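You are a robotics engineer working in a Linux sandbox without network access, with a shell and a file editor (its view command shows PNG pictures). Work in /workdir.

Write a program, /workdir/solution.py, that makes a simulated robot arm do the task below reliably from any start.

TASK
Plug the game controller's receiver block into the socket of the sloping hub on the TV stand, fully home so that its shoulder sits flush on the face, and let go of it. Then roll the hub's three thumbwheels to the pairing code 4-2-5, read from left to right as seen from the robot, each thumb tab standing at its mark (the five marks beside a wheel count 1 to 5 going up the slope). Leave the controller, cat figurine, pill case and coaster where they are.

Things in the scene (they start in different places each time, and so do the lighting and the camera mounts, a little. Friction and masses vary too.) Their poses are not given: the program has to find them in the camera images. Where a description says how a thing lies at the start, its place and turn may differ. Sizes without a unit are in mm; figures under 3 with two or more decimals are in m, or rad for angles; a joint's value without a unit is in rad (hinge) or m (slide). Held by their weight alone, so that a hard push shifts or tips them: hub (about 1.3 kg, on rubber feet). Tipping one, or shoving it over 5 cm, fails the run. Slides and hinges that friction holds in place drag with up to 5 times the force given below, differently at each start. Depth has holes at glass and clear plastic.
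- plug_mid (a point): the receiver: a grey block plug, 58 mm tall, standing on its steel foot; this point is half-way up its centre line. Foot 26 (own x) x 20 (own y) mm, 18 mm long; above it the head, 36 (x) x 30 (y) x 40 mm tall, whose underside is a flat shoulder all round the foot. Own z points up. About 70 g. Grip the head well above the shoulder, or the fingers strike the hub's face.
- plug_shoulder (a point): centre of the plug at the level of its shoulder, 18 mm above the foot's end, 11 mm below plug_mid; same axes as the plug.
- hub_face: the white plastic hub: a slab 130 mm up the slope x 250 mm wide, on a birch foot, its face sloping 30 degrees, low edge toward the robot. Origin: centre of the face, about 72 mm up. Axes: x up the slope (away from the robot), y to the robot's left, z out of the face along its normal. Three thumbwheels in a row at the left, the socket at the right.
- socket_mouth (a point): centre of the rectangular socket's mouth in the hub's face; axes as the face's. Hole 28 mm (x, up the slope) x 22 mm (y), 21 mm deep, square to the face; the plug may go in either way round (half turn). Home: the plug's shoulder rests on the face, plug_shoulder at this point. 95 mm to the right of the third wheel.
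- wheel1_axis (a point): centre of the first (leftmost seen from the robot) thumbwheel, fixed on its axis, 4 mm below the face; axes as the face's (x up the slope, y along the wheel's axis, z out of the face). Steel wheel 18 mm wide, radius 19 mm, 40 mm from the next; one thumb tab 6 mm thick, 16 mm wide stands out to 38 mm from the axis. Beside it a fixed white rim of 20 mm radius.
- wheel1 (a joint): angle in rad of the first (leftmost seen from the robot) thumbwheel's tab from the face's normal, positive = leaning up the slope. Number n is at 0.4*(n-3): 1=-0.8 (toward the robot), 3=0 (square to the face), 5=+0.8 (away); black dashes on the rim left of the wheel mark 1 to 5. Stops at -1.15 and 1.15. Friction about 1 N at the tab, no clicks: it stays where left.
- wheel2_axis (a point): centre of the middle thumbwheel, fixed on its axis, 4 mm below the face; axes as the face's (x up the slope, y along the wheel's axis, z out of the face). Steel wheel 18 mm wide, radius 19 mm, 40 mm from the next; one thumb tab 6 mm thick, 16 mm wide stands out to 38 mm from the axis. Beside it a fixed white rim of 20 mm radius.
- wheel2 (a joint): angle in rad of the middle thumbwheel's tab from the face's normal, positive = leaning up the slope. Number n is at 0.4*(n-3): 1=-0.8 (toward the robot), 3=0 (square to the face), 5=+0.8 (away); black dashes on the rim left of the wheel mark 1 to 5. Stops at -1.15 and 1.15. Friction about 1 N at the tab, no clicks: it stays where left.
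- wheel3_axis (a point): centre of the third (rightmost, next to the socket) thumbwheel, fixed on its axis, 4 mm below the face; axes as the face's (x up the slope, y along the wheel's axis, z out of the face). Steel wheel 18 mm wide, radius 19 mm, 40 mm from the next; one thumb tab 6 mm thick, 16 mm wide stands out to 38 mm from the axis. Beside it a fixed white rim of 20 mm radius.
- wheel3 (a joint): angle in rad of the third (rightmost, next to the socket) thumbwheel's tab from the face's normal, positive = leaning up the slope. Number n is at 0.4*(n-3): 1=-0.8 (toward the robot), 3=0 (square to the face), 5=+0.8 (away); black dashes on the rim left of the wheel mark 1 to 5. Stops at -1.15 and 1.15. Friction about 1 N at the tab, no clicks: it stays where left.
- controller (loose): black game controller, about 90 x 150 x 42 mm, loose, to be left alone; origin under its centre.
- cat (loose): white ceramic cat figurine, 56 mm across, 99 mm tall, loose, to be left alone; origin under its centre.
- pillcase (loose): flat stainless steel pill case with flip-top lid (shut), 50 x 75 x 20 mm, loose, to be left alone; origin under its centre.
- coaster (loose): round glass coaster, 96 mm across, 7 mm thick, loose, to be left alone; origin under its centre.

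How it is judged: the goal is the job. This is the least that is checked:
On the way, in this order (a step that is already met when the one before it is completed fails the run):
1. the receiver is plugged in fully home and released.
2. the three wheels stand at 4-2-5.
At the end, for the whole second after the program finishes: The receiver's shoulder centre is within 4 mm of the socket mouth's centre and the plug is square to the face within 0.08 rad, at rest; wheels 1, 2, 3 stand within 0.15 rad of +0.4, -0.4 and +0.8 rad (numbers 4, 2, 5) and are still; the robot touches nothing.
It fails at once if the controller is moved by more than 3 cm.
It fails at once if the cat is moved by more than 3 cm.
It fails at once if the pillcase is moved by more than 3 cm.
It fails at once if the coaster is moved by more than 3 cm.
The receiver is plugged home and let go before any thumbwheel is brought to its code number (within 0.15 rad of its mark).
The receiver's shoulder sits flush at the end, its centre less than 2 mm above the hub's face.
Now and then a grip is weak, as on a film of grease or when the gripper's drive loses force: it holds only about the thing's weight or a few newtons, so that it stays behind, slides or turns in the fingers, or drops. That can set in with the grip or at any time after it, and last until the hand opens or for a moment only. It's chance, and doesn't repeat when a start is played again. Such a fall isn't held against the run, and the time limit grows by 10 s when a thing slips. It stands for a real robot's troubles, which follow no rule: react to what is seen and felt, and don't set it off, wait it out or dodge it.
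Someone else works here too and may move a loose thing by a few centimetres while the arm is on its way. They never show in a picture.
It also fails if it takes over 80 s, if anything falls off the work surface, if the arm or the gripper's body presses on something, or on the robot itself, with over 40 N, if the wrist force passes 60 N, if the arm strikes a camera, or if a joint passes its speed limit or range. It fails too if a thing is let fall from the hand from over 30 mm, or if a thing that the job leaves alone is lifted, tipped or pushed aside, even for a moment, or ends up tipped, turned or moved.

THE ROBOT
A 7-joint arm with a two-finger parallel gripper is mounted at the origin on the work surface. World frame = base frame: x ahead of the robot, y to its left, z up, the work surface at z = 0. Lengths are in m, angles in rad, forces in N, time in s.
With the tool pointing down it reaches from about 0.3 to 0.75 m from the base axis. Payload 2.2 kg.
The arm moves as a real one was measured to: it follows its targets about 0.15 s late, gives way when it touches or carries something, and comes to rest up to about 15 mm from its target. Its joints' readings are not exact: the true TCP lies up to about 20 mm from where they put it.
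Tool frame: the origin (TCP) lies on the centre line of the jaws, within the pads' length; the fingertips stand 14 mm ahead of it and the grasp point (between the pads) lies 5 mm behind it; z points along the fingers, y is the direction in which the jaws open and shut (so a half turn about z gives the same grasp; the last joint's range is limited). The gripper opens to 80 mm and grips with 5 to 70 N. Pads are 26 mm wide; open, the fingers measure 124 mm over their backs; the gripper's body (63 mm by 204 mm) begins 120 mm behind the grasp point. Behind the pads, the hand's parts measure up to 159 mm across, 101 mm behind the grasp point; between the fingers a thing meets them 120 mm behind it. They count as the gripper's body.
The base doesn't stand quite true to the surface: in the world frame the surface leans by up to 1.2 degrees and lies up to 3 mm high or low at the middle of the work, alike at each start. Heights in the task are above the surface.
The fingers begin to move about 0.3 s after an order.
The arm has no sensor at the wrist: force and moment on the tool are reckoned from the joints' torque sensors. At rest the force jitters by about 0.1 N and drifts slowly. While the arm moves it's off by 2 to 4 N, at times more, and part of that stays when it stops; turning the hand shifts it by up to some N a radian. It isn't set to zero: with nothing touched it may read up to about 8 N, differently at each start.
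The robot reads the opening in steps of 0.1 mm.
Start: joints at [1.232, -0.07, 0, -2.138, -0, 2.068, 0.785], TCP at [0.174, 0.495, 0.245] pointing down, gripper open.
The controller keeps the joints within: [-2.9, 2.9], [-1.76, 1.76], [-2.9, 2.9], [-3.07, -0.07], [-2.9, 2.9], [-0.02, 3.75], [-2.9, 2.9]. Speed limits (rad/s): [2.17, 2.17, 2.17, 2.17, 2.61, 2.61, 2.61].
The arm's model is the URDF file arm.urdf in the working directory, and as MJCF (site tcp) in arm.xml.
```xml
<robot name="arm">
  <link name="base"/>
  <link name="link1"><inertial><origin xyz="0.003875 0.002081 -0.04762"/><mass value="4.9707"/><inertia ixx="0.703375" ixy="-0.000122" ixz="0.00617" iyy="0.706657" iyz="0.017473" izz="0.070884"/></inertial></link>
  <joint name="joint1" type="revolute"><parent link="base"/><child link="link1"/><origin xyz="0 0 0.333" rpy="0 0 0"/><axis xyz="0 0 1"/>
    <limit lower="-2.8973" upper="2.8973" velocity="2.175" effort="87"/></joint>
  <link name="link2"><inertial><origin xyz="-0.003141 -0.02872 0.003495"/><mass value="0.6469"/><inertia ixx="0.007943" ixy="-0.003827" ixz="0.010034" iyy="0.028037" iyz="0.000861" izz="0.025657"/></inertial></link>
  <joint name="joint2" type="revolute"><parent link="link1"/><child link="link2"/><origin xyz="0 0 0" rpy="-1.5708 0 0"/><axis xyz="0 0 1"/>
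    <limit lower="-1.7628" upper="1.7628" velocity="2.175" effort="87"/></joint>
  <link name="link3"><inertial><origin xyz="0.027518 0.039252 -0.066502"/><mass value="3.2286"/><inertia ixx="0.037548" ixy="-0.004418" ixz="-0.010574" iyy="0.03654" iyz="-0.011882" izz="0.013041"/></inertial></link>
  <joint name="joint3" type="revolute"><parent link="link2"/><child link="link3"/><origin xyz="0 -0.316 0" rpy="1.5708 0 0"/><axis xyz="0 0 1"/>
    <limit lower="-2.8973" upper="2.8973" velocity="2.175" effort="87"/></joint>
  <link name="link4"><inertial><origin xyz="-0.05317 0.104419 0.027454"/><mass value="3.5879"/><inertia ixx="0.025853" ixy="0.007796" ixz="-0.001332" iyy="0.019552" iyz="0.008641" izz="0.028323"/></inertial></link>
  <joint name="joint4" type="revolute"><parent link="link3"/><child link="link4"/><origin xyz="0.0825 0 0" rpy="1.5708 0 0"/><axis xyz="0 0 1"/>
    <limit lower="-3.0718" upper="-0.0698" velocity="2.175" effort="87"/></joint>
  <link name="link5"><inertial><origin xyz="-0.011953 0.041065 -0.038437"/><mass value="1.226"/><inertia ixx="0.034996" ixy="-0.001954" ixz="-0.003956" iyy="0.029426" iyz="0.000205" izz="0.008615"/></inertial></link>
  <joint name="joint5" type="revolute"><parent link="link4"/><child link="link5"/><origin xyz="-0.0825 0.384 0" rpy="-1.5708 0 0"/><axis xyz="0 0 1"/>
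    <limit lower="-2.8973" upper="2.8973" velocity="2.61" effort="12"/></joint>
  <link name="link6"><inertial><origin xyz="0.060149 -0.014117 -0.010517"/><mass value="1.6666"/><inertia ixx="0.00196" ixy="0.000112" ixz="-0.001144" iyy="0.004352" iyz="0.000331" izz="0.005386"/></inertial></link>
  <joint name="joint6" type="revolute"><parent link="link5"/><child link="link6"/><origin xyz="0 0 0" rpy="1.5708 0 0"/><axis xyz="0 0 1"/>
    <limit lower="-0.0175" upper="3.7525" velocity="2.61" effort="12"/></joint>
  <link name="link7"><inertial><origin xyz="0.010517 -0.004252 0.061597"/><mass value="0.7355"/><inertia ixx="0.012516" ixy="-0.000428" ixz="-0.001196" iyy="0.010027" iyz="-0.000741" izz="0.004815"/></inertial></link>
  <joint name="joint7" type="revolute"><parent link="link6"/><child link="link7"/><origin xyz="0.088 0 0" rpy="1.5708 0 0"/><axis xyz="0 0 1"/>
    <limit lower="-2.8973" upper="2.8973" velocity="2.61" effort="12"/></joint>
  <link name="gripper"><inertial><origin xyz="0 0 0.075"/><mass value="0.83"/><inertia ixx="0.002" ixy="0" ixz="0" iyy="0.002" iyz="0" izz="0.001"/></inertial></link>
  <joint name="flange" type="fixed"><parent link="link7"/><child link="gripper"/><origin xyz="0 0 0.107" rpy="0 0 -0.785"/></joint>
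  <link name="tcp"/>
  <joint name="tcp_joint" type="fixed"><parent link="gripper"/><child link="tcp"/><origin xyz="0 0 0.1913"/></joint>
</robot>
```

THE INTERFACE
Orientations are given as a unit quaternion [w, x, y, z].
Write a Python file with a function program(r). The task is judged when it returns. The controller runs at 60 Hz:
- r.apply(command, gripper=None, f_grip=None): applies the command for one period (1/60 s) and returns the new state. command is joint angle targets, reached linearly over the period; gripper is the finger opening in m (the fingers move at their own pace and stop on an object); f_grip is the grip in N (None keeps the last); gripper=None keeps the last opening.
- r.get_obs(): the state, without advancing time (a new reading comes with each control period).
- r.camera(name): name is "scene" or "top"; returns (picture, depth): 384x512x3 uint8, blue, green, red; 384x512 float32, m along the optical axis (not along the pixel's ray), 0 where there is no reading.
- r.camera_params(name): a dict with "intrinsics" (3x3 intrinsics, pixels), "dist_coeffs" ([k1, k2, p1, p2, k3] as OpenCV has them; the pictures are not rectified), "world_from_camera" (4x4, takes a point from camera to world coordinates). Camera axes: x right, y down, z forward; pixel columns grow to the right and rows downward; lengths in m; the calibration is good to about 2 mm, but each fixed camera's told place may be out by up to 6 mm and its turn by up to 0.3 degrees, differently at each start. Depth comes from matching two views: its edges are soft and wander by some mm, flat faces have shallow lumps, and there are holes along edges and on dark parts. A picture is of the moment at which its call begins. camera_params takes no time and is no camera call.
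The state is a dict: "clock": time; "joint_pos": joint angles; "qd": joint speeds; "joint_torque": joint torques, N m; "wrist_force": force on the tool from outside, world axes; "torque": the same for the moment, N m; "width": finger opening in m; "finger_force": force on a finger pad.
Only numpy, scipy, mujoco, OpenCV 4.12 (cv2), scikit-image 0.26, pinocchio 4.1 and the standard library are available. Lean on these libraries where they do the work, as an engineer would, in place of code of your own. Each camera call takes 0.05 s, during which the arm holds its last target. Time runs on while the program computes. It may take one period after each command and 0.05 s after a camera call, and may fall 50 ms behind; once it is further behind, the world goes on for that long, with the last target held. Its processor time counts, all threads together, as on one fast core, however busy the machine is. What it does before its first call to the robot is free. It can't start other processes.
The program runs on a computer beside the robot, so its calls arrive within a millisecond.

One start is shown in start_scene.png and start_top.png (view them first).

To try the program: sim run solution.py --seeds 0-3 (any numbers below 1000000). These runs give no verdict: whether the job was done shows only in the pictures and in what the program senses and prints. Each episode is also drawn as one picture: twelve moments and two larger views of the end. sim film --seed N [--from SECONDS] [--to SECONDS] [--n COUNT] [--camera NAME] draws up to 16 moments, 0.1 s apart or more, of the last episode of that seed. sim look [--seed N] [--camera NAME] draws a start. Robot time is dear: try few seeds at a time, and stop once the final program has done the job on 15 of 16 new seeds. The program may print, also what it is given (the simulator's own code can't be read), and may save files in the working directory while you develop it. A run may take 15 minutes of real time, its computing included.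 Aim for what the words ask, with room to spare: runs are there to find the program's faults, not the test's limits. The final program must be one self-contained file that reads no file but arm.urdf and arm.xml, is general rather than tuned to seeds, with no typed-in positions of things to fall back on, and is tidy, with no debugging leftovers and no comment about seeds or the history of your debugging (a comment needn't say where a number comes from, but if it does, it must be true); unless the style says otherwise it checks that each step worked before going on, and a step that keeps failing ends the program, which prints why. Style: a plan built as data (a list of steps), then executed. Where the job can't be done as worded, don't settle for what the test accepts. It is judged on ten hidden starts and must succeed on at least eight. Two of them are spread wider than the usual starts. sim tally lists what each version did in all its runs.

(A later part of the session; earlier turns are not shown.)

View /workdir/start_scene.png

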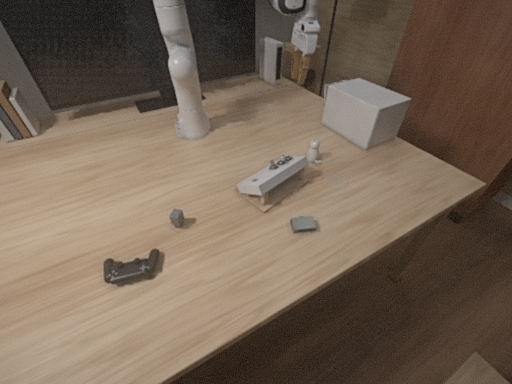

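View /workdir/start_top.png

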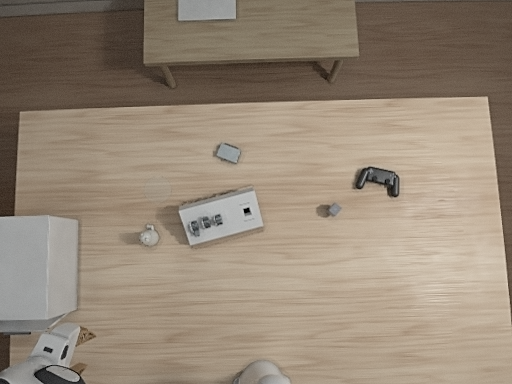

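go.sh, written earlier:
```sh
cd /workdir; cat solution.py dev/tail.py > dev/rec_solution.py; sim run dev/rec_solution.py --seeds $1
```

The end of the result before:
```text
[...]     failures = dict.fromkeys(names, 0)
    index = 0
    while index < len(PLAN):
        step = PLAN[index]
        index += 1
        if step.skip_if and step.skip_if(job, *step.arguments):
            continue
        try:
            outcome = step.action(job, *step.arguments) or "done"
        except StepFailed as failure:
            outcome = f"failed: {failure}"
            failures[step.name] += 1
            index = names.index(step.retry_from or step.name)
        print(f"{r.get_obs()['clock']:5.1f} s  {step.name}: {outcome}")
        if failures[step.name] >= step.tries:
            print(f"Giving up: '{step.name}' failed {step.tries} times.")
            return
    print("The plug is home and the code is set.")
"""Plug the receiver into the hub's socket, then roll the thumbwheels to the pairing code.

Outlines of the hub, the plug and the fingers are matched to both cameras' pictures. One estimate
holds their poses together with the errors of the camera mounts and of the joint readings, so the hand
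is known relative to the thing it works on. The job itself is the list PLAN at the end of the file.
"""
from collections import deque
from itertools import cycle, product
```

```bash
cd /workdir && sed -n 1,40p solution.py && grep -n "further than" -B6 -A6 solution.py; sim tally | tail -20
```

```text
"""Plug the receiver into the hub's socket, then roll the thumbwheels to the pairing code.

Outlines of the hub, the plug and the fingers are matched to both cameras' pictures. One estimate
holds their poses together with the errors of the camera mounts and of the joint readings, so the hand
is known relative to the thing it works on. The job itself is the list PLAN at the end of the file.
"""
from collections import deque
from itertools import cycle, product
from typing import Callable, NamedTuple

import cv2
import mujoco
import numpy as np
from scipy import ndimage, optimize

cv2.setNumThreads(1)

MM = 1e-3
DT = 1 / 60
CAMERAS = ("top", "scene")
GAMMA = 2.2
EDGE_GAMMA = 2.8        # with this, found edges lean to neither their dark nor their bright side
DOWN = np.diag([1.0, -1, -1, 1])
TIME_LIMIT, SLIP_ALLOWANCE = 80, 10
CODE = (4, 2, 5)
MARKS = [0.4 * (number - 3) for number in CODE]


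class StepFailed(Exception):
    """A step's check did not hold."""


# ---------------------------------------------------------------- geometry

def rot(vector):
    return cv2.Rodrigues(np.asarray(vector, float))[0]


def rotvec(R):
    quat, out = np.zeros(4), np.zeros(3)
489-
490-# ---------------------------------------------------------------- finding things
491-
492-class Window:
493-    """Draws what one camera should see round a point, to compare with what it gave.
494-
495:    The fixed drawing has no tabs and no plug. Whatever lies further than beyond behind the point counts alike."""
496-
497-    FINE = 2
498-
499-    def __init__(self, belief, name, centre, half=14, beyond=0.08, with_fingers=True):
500-        camera, self.from_world, self.hub = belief.cameras[name], inv(belief.frame(name)), belief.frame("hub")
501-        centre = carry(self.from_world, centre)
versions 1-23: 41 runs
version 24, solution.py: 4 runs, on seeds 200-203; peak wrist force 12 N, highest fall 28 mm, largest shift of a thing to be left alone 0 mm
version 25, dev/rec_solution.py: 1 runs, on seeds 201; peak wrist force 2 N, highest fall 0 mm, largest shift of a thing to be left alone 0 mm
version 26, dev/rec_solution.py: 1 runs, on seeds 203; peak wrist force 14 N, highest fall 0 mm, largest shift of a thing to be left alone 0 mm
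version 27, dev/rec_solution.py: 1 runs, on seeds 200; peak wrist force 11 N, highest fall 0 mm, largest shift of a thing to be left alone 0 mm
version 28, solution.py: 6 runs, on seeds 201,203,300-303; peak wrist force 14 N, highest fall 0 mm, largest shift of a thing to be left alone 0 mm
version 29, dev/rec_solution.py: 1 runs, on seeds 300; peak wrist force 2 N, highest fall 0 mm, largest shift of a thing to be left alone 0 mm
version 30, solution.py: 4 runs, on seeds 400-403; peak wrist force 13 N, highest fall 0 mm, largest shift of a thing to be left alone 0 mm
version 31, dev/rec_solution.py: 1 runs, on seeds 403; peak wrist force 5 N, highest fall 0 mm, largest shift of a thing to be left alone 0 mm
version 32, dev/rec_solution.py: 1 runs, on seeds 403; peak wrist force 6 N, highest fall 0 mm, largest shift of a thing to be left alone 0 mm
version 33, solution.py: 4 runs, on seeds 500-503; peak wrist force 22 N, highest fall 1 mm, largest shift of a thing to be left alone 0 mm
version 34, dev/rec_solution.py: 1 runs, on seeds 501; peak wrist force 21 N, highest fall 2 mm, largest shift of a thing to be left alone 0 mm
version 35, dev/rec_solution.py: 2 runs, on seeds 500-501; peak wrist force 14 N, highest fall 0 mm, largest shift of a thing to be left alone 0 mm
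The program as it stands hasn't run.
```

```bash
cd /workdir && python3 - <<'E'
import sys;sys.path.insert(0,'dev')
from ed import *
rep('''Outlines of the hub, the plug and the fingers are matched to both cameras' pictures. One estimate
holds their poses together with the errors of the camera mounts and of the joint readings, so the hand
is known relative to the thing it works on. The job itself is the list PLAN at the end of the file.''',
'''Models of the hub, the plug and the fingers are matched to both cameras' pictures and depth. One estimate
holds their poses together with the errors of the camera mounts and of the joint readings, so the hand
is known relative to the thing it works on. The last millimetres are found by touch.
The job itself is the list PLAN at the end of the file.''')
rep("Whatever lies further than beyond behind the point counts alike.","Depths more than `beyond` behind the point all count alike.")
done()
E
sim run solution.py --seeds 600-603
```

```text
seed 600: ran (49.92 s, 1.28 s of it while the program computed)
  peaks (forces smoothed over 0.04 s; joint_speed as a share of its limit): {'wrist_N': 9.83, 'joint_speed': 0.66}
  printed:
      0.8 s  survey: hub at [ 0.595 -0.035  0.23 ], tabs at -0.79, +0.79, -0.30
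      3.0 s  locate plug: on the table at [ 0.511 -0.206  0.016]
      8.2 s  take plug: fingers at 28.2 mm
     10.5 s  present plug: it has slid +1, -1 mm and turned +0.01 rad in the fingers
     16.6 s  insert plug: 17.0 mm deep after 1.5 s of searching
     18.2 s  release plug: done
     19.6 s  seat plug: shoulder +0.5 mm off the face, tilt 0.023 rad
     25.1 s  gauge fingertips: the hand is -1.9 mm higher and +1.8 mm further uphill than it was seen
     32.5 s  roll wheel 3: the tab was felt at its mark
     39.6 s  roll wheel 2: the tab was felt at its mark
     46.9 s  roll wheel 1: the tab was felt at its mark
     48.6 s  inspect: tabs at +0.40, -0.37, +0.83
    The plug is home and the code is set.
seed 601: ran (48.92 s, 1.23 s of it while the program computed)
  peaks (forces smoothed over 0.04 s; joint_speed as a share of its limit): {'wrist_N': 12.7, 'joint_speed': 0.61}
  printed:
      0.7 s  survey: hub at [ 0.611 -0.108  0.176], tabs at -0.60, +0.68, -0.25
      3.1 s  locate plug: on the table at [ 0.602 -0.379  0.015]
      8.4 s  take plug: fingers at 27.9 mm
     11.6 s  present plug: it has slid +1, -4 mm and turned -0.03 rad in the fingers
     16.6 s  insert plug: 16.2 mm deep after 0.8 s of searching
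     18.1 s  release plug: done
     19.4 s  seat plug: shoulder +0.5 mm off the face, tilt 0.028 rad
     24.7 s  gauge fingertips: the hand is -1.8 mm higher and +0.7 mm further uphill than it was seen
     32.0 s  roll wheel 3: the tab was felt at its mark
     39.1 s  roll wheel 2: the tab was felt at its mark
     45.9 s  roll wheel 1: the tab was felt at its mark
     47.6 s  inspect: tabs at +0.41, -0.46, +0.68
    The plug is home and the code is set.
seed 602: ran (45.98 s, 1.28 s of it while the program computed)
  peaks (forces smoothed over 0.04 s; joint_speed as a share of its limit): {'wrist_N': 11.05, 'joint_speed': 0.51}
  printed:
      0.7 s  survey: hub at [0.586 0.21  0.023], tabs at -0.39, +0.42, -0.36
      3.1 s  locate plug: on the table at [ 0.448 -0.258  0.017]
      8.0 s  take plug: fingers at 27.9 mm
     11.2 s  present plug: it has slid -2, -0 mm and turned +0.01 rad in the fingers
     15.5 s  insert plug: 16.6 mm deep after 0.0 s of searching
     17.1 s  release plug: done
     18.5 s  seat plug: shoulder +1.0 mm off the face, tilt 0.005 rad
     24.0 s  gauge fingertips: the hand is -1.4 mm higher and +2.0 mm further uphill than it was seen
     30.7 s  roll wheel 3: the tab was felt at its mark
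     37.4 s  roll wheel 2: the tab was felt at its mark
     43.1 s  roll wheel 1: the tab was felt at its mark
     44.7 s  inspect: tabs at +0.34, -0.45, +0.82
    The plug is home and the code is set.
seed 603: ran (47.76 s, 1.23 s of it while the program computed)
  peaks (forces smoothed over 0.04 s; joint_speed as a share of its limit): {'wrist_N': 12.78, 'joint_speed': 0.53}
  printed:
      0.8 s  survey: hub at [ 0.426  0.049 -0.063], tabs at -0.71, +0.33, -0.36
      3.2 s  locate plug: on the table at [ 0.464 -0.31   0.019]
      8.6 s  take plug: fingers at 27.9 mm
     11.6 s  present plug: it has slid -0, +0 mm and turned +0.01 rad in the fingers
     16.4 s  insert plug: 19.0 mm deep after 0.7 s of searching
     18.0 s  release plug: done
     19.3 s  seat plug: shoulder -0.1 mm off the face, tilt 0.020 rad
     24.6 s  gauge fingertips: the hand is -0.8 mm higher and +1.5 mm further uphill than it was seen
     31.9 s  roll wheel 3: the tab was felt at its mark
     38.0 s  roll wheel 2: the tab was felt at its mark
     44.3 s  roll wheel 1: the tab was felt at its mark
     46.5 s  inspect: tabs at +0.44, -0.51, +0.68
    The plug is home and the code is set.
seed 600 drawn, picture: /workdir/pics/film_72_600.png
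seed 601 drawn, picture: /workdir/pics/film_72_601.png
seed 602 drawn, picture: /workdir/pics/film_72_602.png
seed 603 drawn, picture: /workdir/pics/film_72_603.png
4 run
```

View /workdir/pics/film_72_601.png

View /workdir/pics/film_72_603.png

```bash
cd /workdir && cat dev/s9.py; cat dev/go.sh; grep -n "def roll" -A110 solution.py | head -230
```

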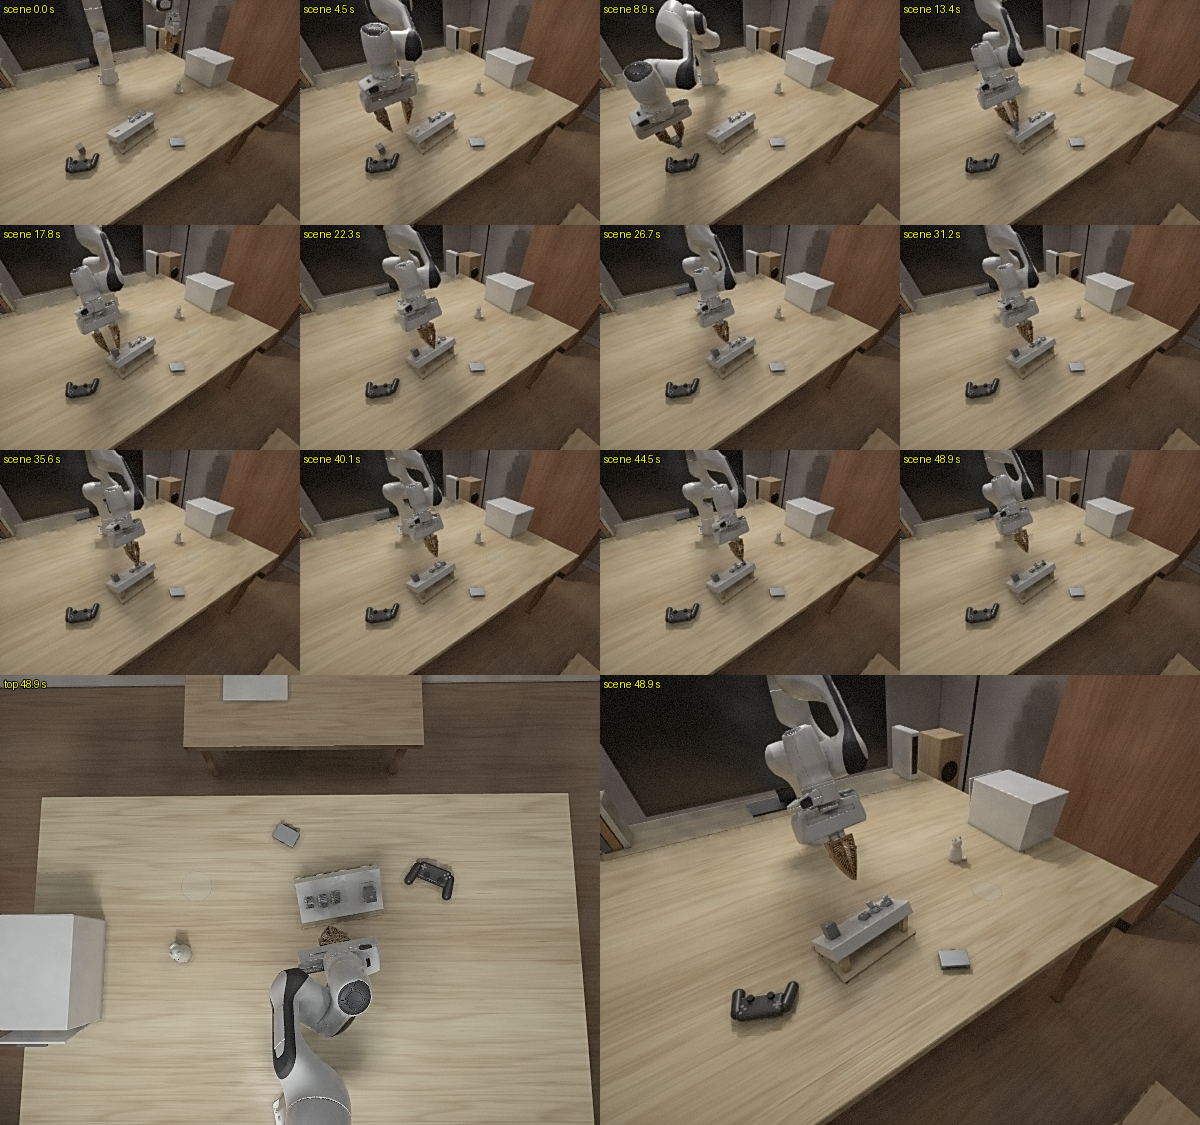

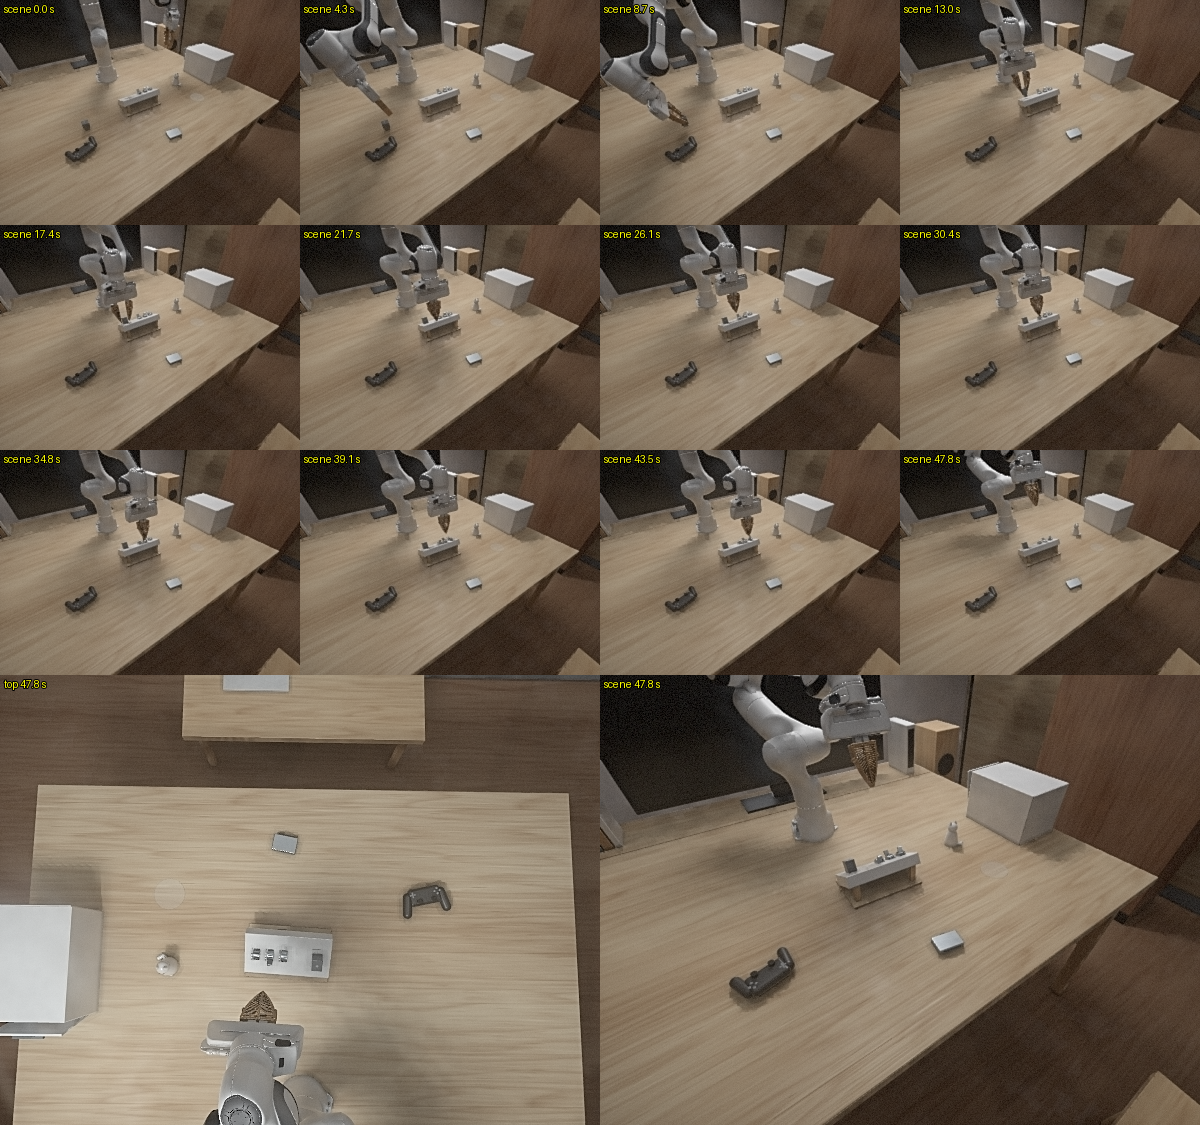

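```text
from rp import *
R=[]
for k in sys.argv[1:]:
    L=load(k);i=len(L['looks'])-1;b=at(L,i);b.refit({'hub':1});row=[]
    for n in CAMERAS:
        cam=b.cameras[n];H=b.in_camera(n,'hub',b.x);c=np.round(cam.project(carry(H,AXLES[1]+(0,0,.016)))).astype(int);z=16;w,h=28,17
        im=cv2.resize(np.clip(cam.picture[c[1]-h:c[1]+h+1,c[0]-w:c[0]+w+1]*1.1,0,255).astype(np.uint8),None,fx=z,fy=z,interpolation=cv2.INTER_CUBIC)
        for j in range(3):
            for a,col in ((MARKS[j],(0,255,0)),(MARKS[j]+.2,(0,0,255))):
                P=((cam.project(carry(H@pose(AXLES[j],(0,a,0)),TAB.corners))-c+(w+.5,h+.5))*z).astype(int)
                for e in TAB.edges:
                    if min(TAB.corners[e[0],2],TAB.corners[e[1],2])>.03:cv2.line(im,tuple(P[e[0]]),tuple(P[e[1]]),col,1)
        row.append(im)
    R.append(np.hstack(row))
cv2.imwrite('dev/a.png',np.vstack(R))
cd /workdir; cat solution.py dev/tail.py > dev/rec_solution.py; sim run dev/rec_solution.py --seeds $1
1484:    def roll(self, wheel):
1485-        """Push a tab along its arc to its mark with the side of the shut fingers."""
1486-        arm, goal, start = self.arm, MARKS[wheel], self.tabs[wheel]
1487-        way = 1 if goal > start else -1
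1488-
1489-        def above(T):
1490-            return T @ pose((0, 0, ((inv(self.axle(wheel)) @ T)[2, 3] - 0.068) / np.cos(self.lean)))
1491-
1492-        first = np.clip(start - way * 0.08, -1.1, 1.1)
1493-        behind = self.pushing(wheel, way, first, 9 * MM)
1494-        self.felt[wheel] = False
1495-        arm.move(above(behind))
1496-        try:
1497-            arm.move(behind, speed=0.08, force_limit=12.0)
1498-            arm.settle(1.5 * MM, 0.3)
1499-            unloaded = arm.integral.copy()
1500-            self.felt[wheel] = self.push_tab(wheel, way, first)
1501-            arm.integral = unloaded
1502-        except StepFailed as failure:
1503-            print(f"wheel {wheel + 1}: {failure}")
1504-        clear = pose(self.axle(wheel)[:3, :3] @ (-way * 7 * MM, 0, 3 * MM)) @ arm.aim
1505-        arm.move(clear, speed=0.06)
1506-        arm.move(above(clear), speed=0.15)
1507-        self.tabs[wheel] = goal
1508-        if self.felt[wheel]:
1509-            return "the tab was felt at its mark"
1510-        readings = self.read_tabs()
1511-        if not self.wheel_set(wheel):
1512-            raise StepFailed(f"the tab was not felt at its mark; {readings}")
1513-        return readings
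1514-
1515-    def wheel_set(self, wheel):
1516-        """Touch places a tab more finely than the cameras do, so a felt tab need only look about right."""
1517-        return abs(self.tabs[wheel] - MARKS[wheel]) < (0.3 if self.felt[wheel] else 0.1)
1518-
1519-    def inspect(self):
1520-        readings = self.read_tabs()
1521-        if not all(map(self.wheel_set, range(3))):
1522-            raise StepFailed(readings)
1523-        return readings
1524-
1525-
1526-# ---------------------------------------------------------------- the plan
1527-
1528-class Step(NamedTuple):
1529-    name: str
1530-    action: Callable
1531-    arguments: tuple = ()
1532-    retry_from: str = ""                # the step to go back to after a failure; itself if empty
1533-    skip_if: Callable = None
1534-    tries: int = 4
1535-
1536-
1537-PLAN = [
1538-    Step("survey", Job.survey),
1539-    Step("locate plug", Job.locate),
1540-    Step("take plug", Job.take, retry_from="locate plug", skip_if=Job.plugged),
1541-    Step("present plug", Job.present, retry_from="locate plug", skip_if=Job.plugged),
1542-    Step("insert plug", Job.insert, retry_from="present plug", skip_if=Job.plugged),
1543-    Step("release plug", Job.release, retry_from="locate plug", skip_if=Job.plugged),
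1544-    Step("seat plug", Job.seat, retry_from="locate plug"),
1545-    Step("gauge fingertips", Job.gauge, skip_if=Job.short_of_time),
1546-    Step("roll wheel 3", Job.roll, (2,), skip_if=Job.wheel_set),
1547-    Step("roll wheel 2", Job.roll, (1,), skip_if=Job.wheel_set),
1548-    Step("roll wheel 1", Job.roll, (0,), skip_if=Job.wheel_set),
1549-    Step("inspect", Job.inspect, retry_from="roll wheel 3"),
1550-]
1551-
1552-
1553-def program(r):
1554-    job = Job(r)
1555-    names = [step.name for step in PLAN]
1556-    failures = dict.fromkeys(names, 0)
1557-    index = 0
1558-    while index < len(PLAN):
1559-        step = PLAN[index]
1560-        index += 1
1561-        if step.skip_if and step.skip_if(job, *step.arguments):
1562-            continue
1563-        try:
1564-            outcome = step.action(job, *step.arguments) or "done"
1565-        except StepFailed as failure:
1566-            outcome = f"failed: {failure}"
1567-            failures[step.name] += 1
1568-            index = names.index(step.retry_from or step.name)
1569-        print(f"{r.get_obs()['clock']:5.1f} s  {step.name}: {outcome}")
1570-        if failures[step.name] >= step.tries:
1571-            print(f"Giving up: '{step.name}' failed {step.tries} times.")
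1572-            return
1573-    print("The plug is home and the code is set.")
```

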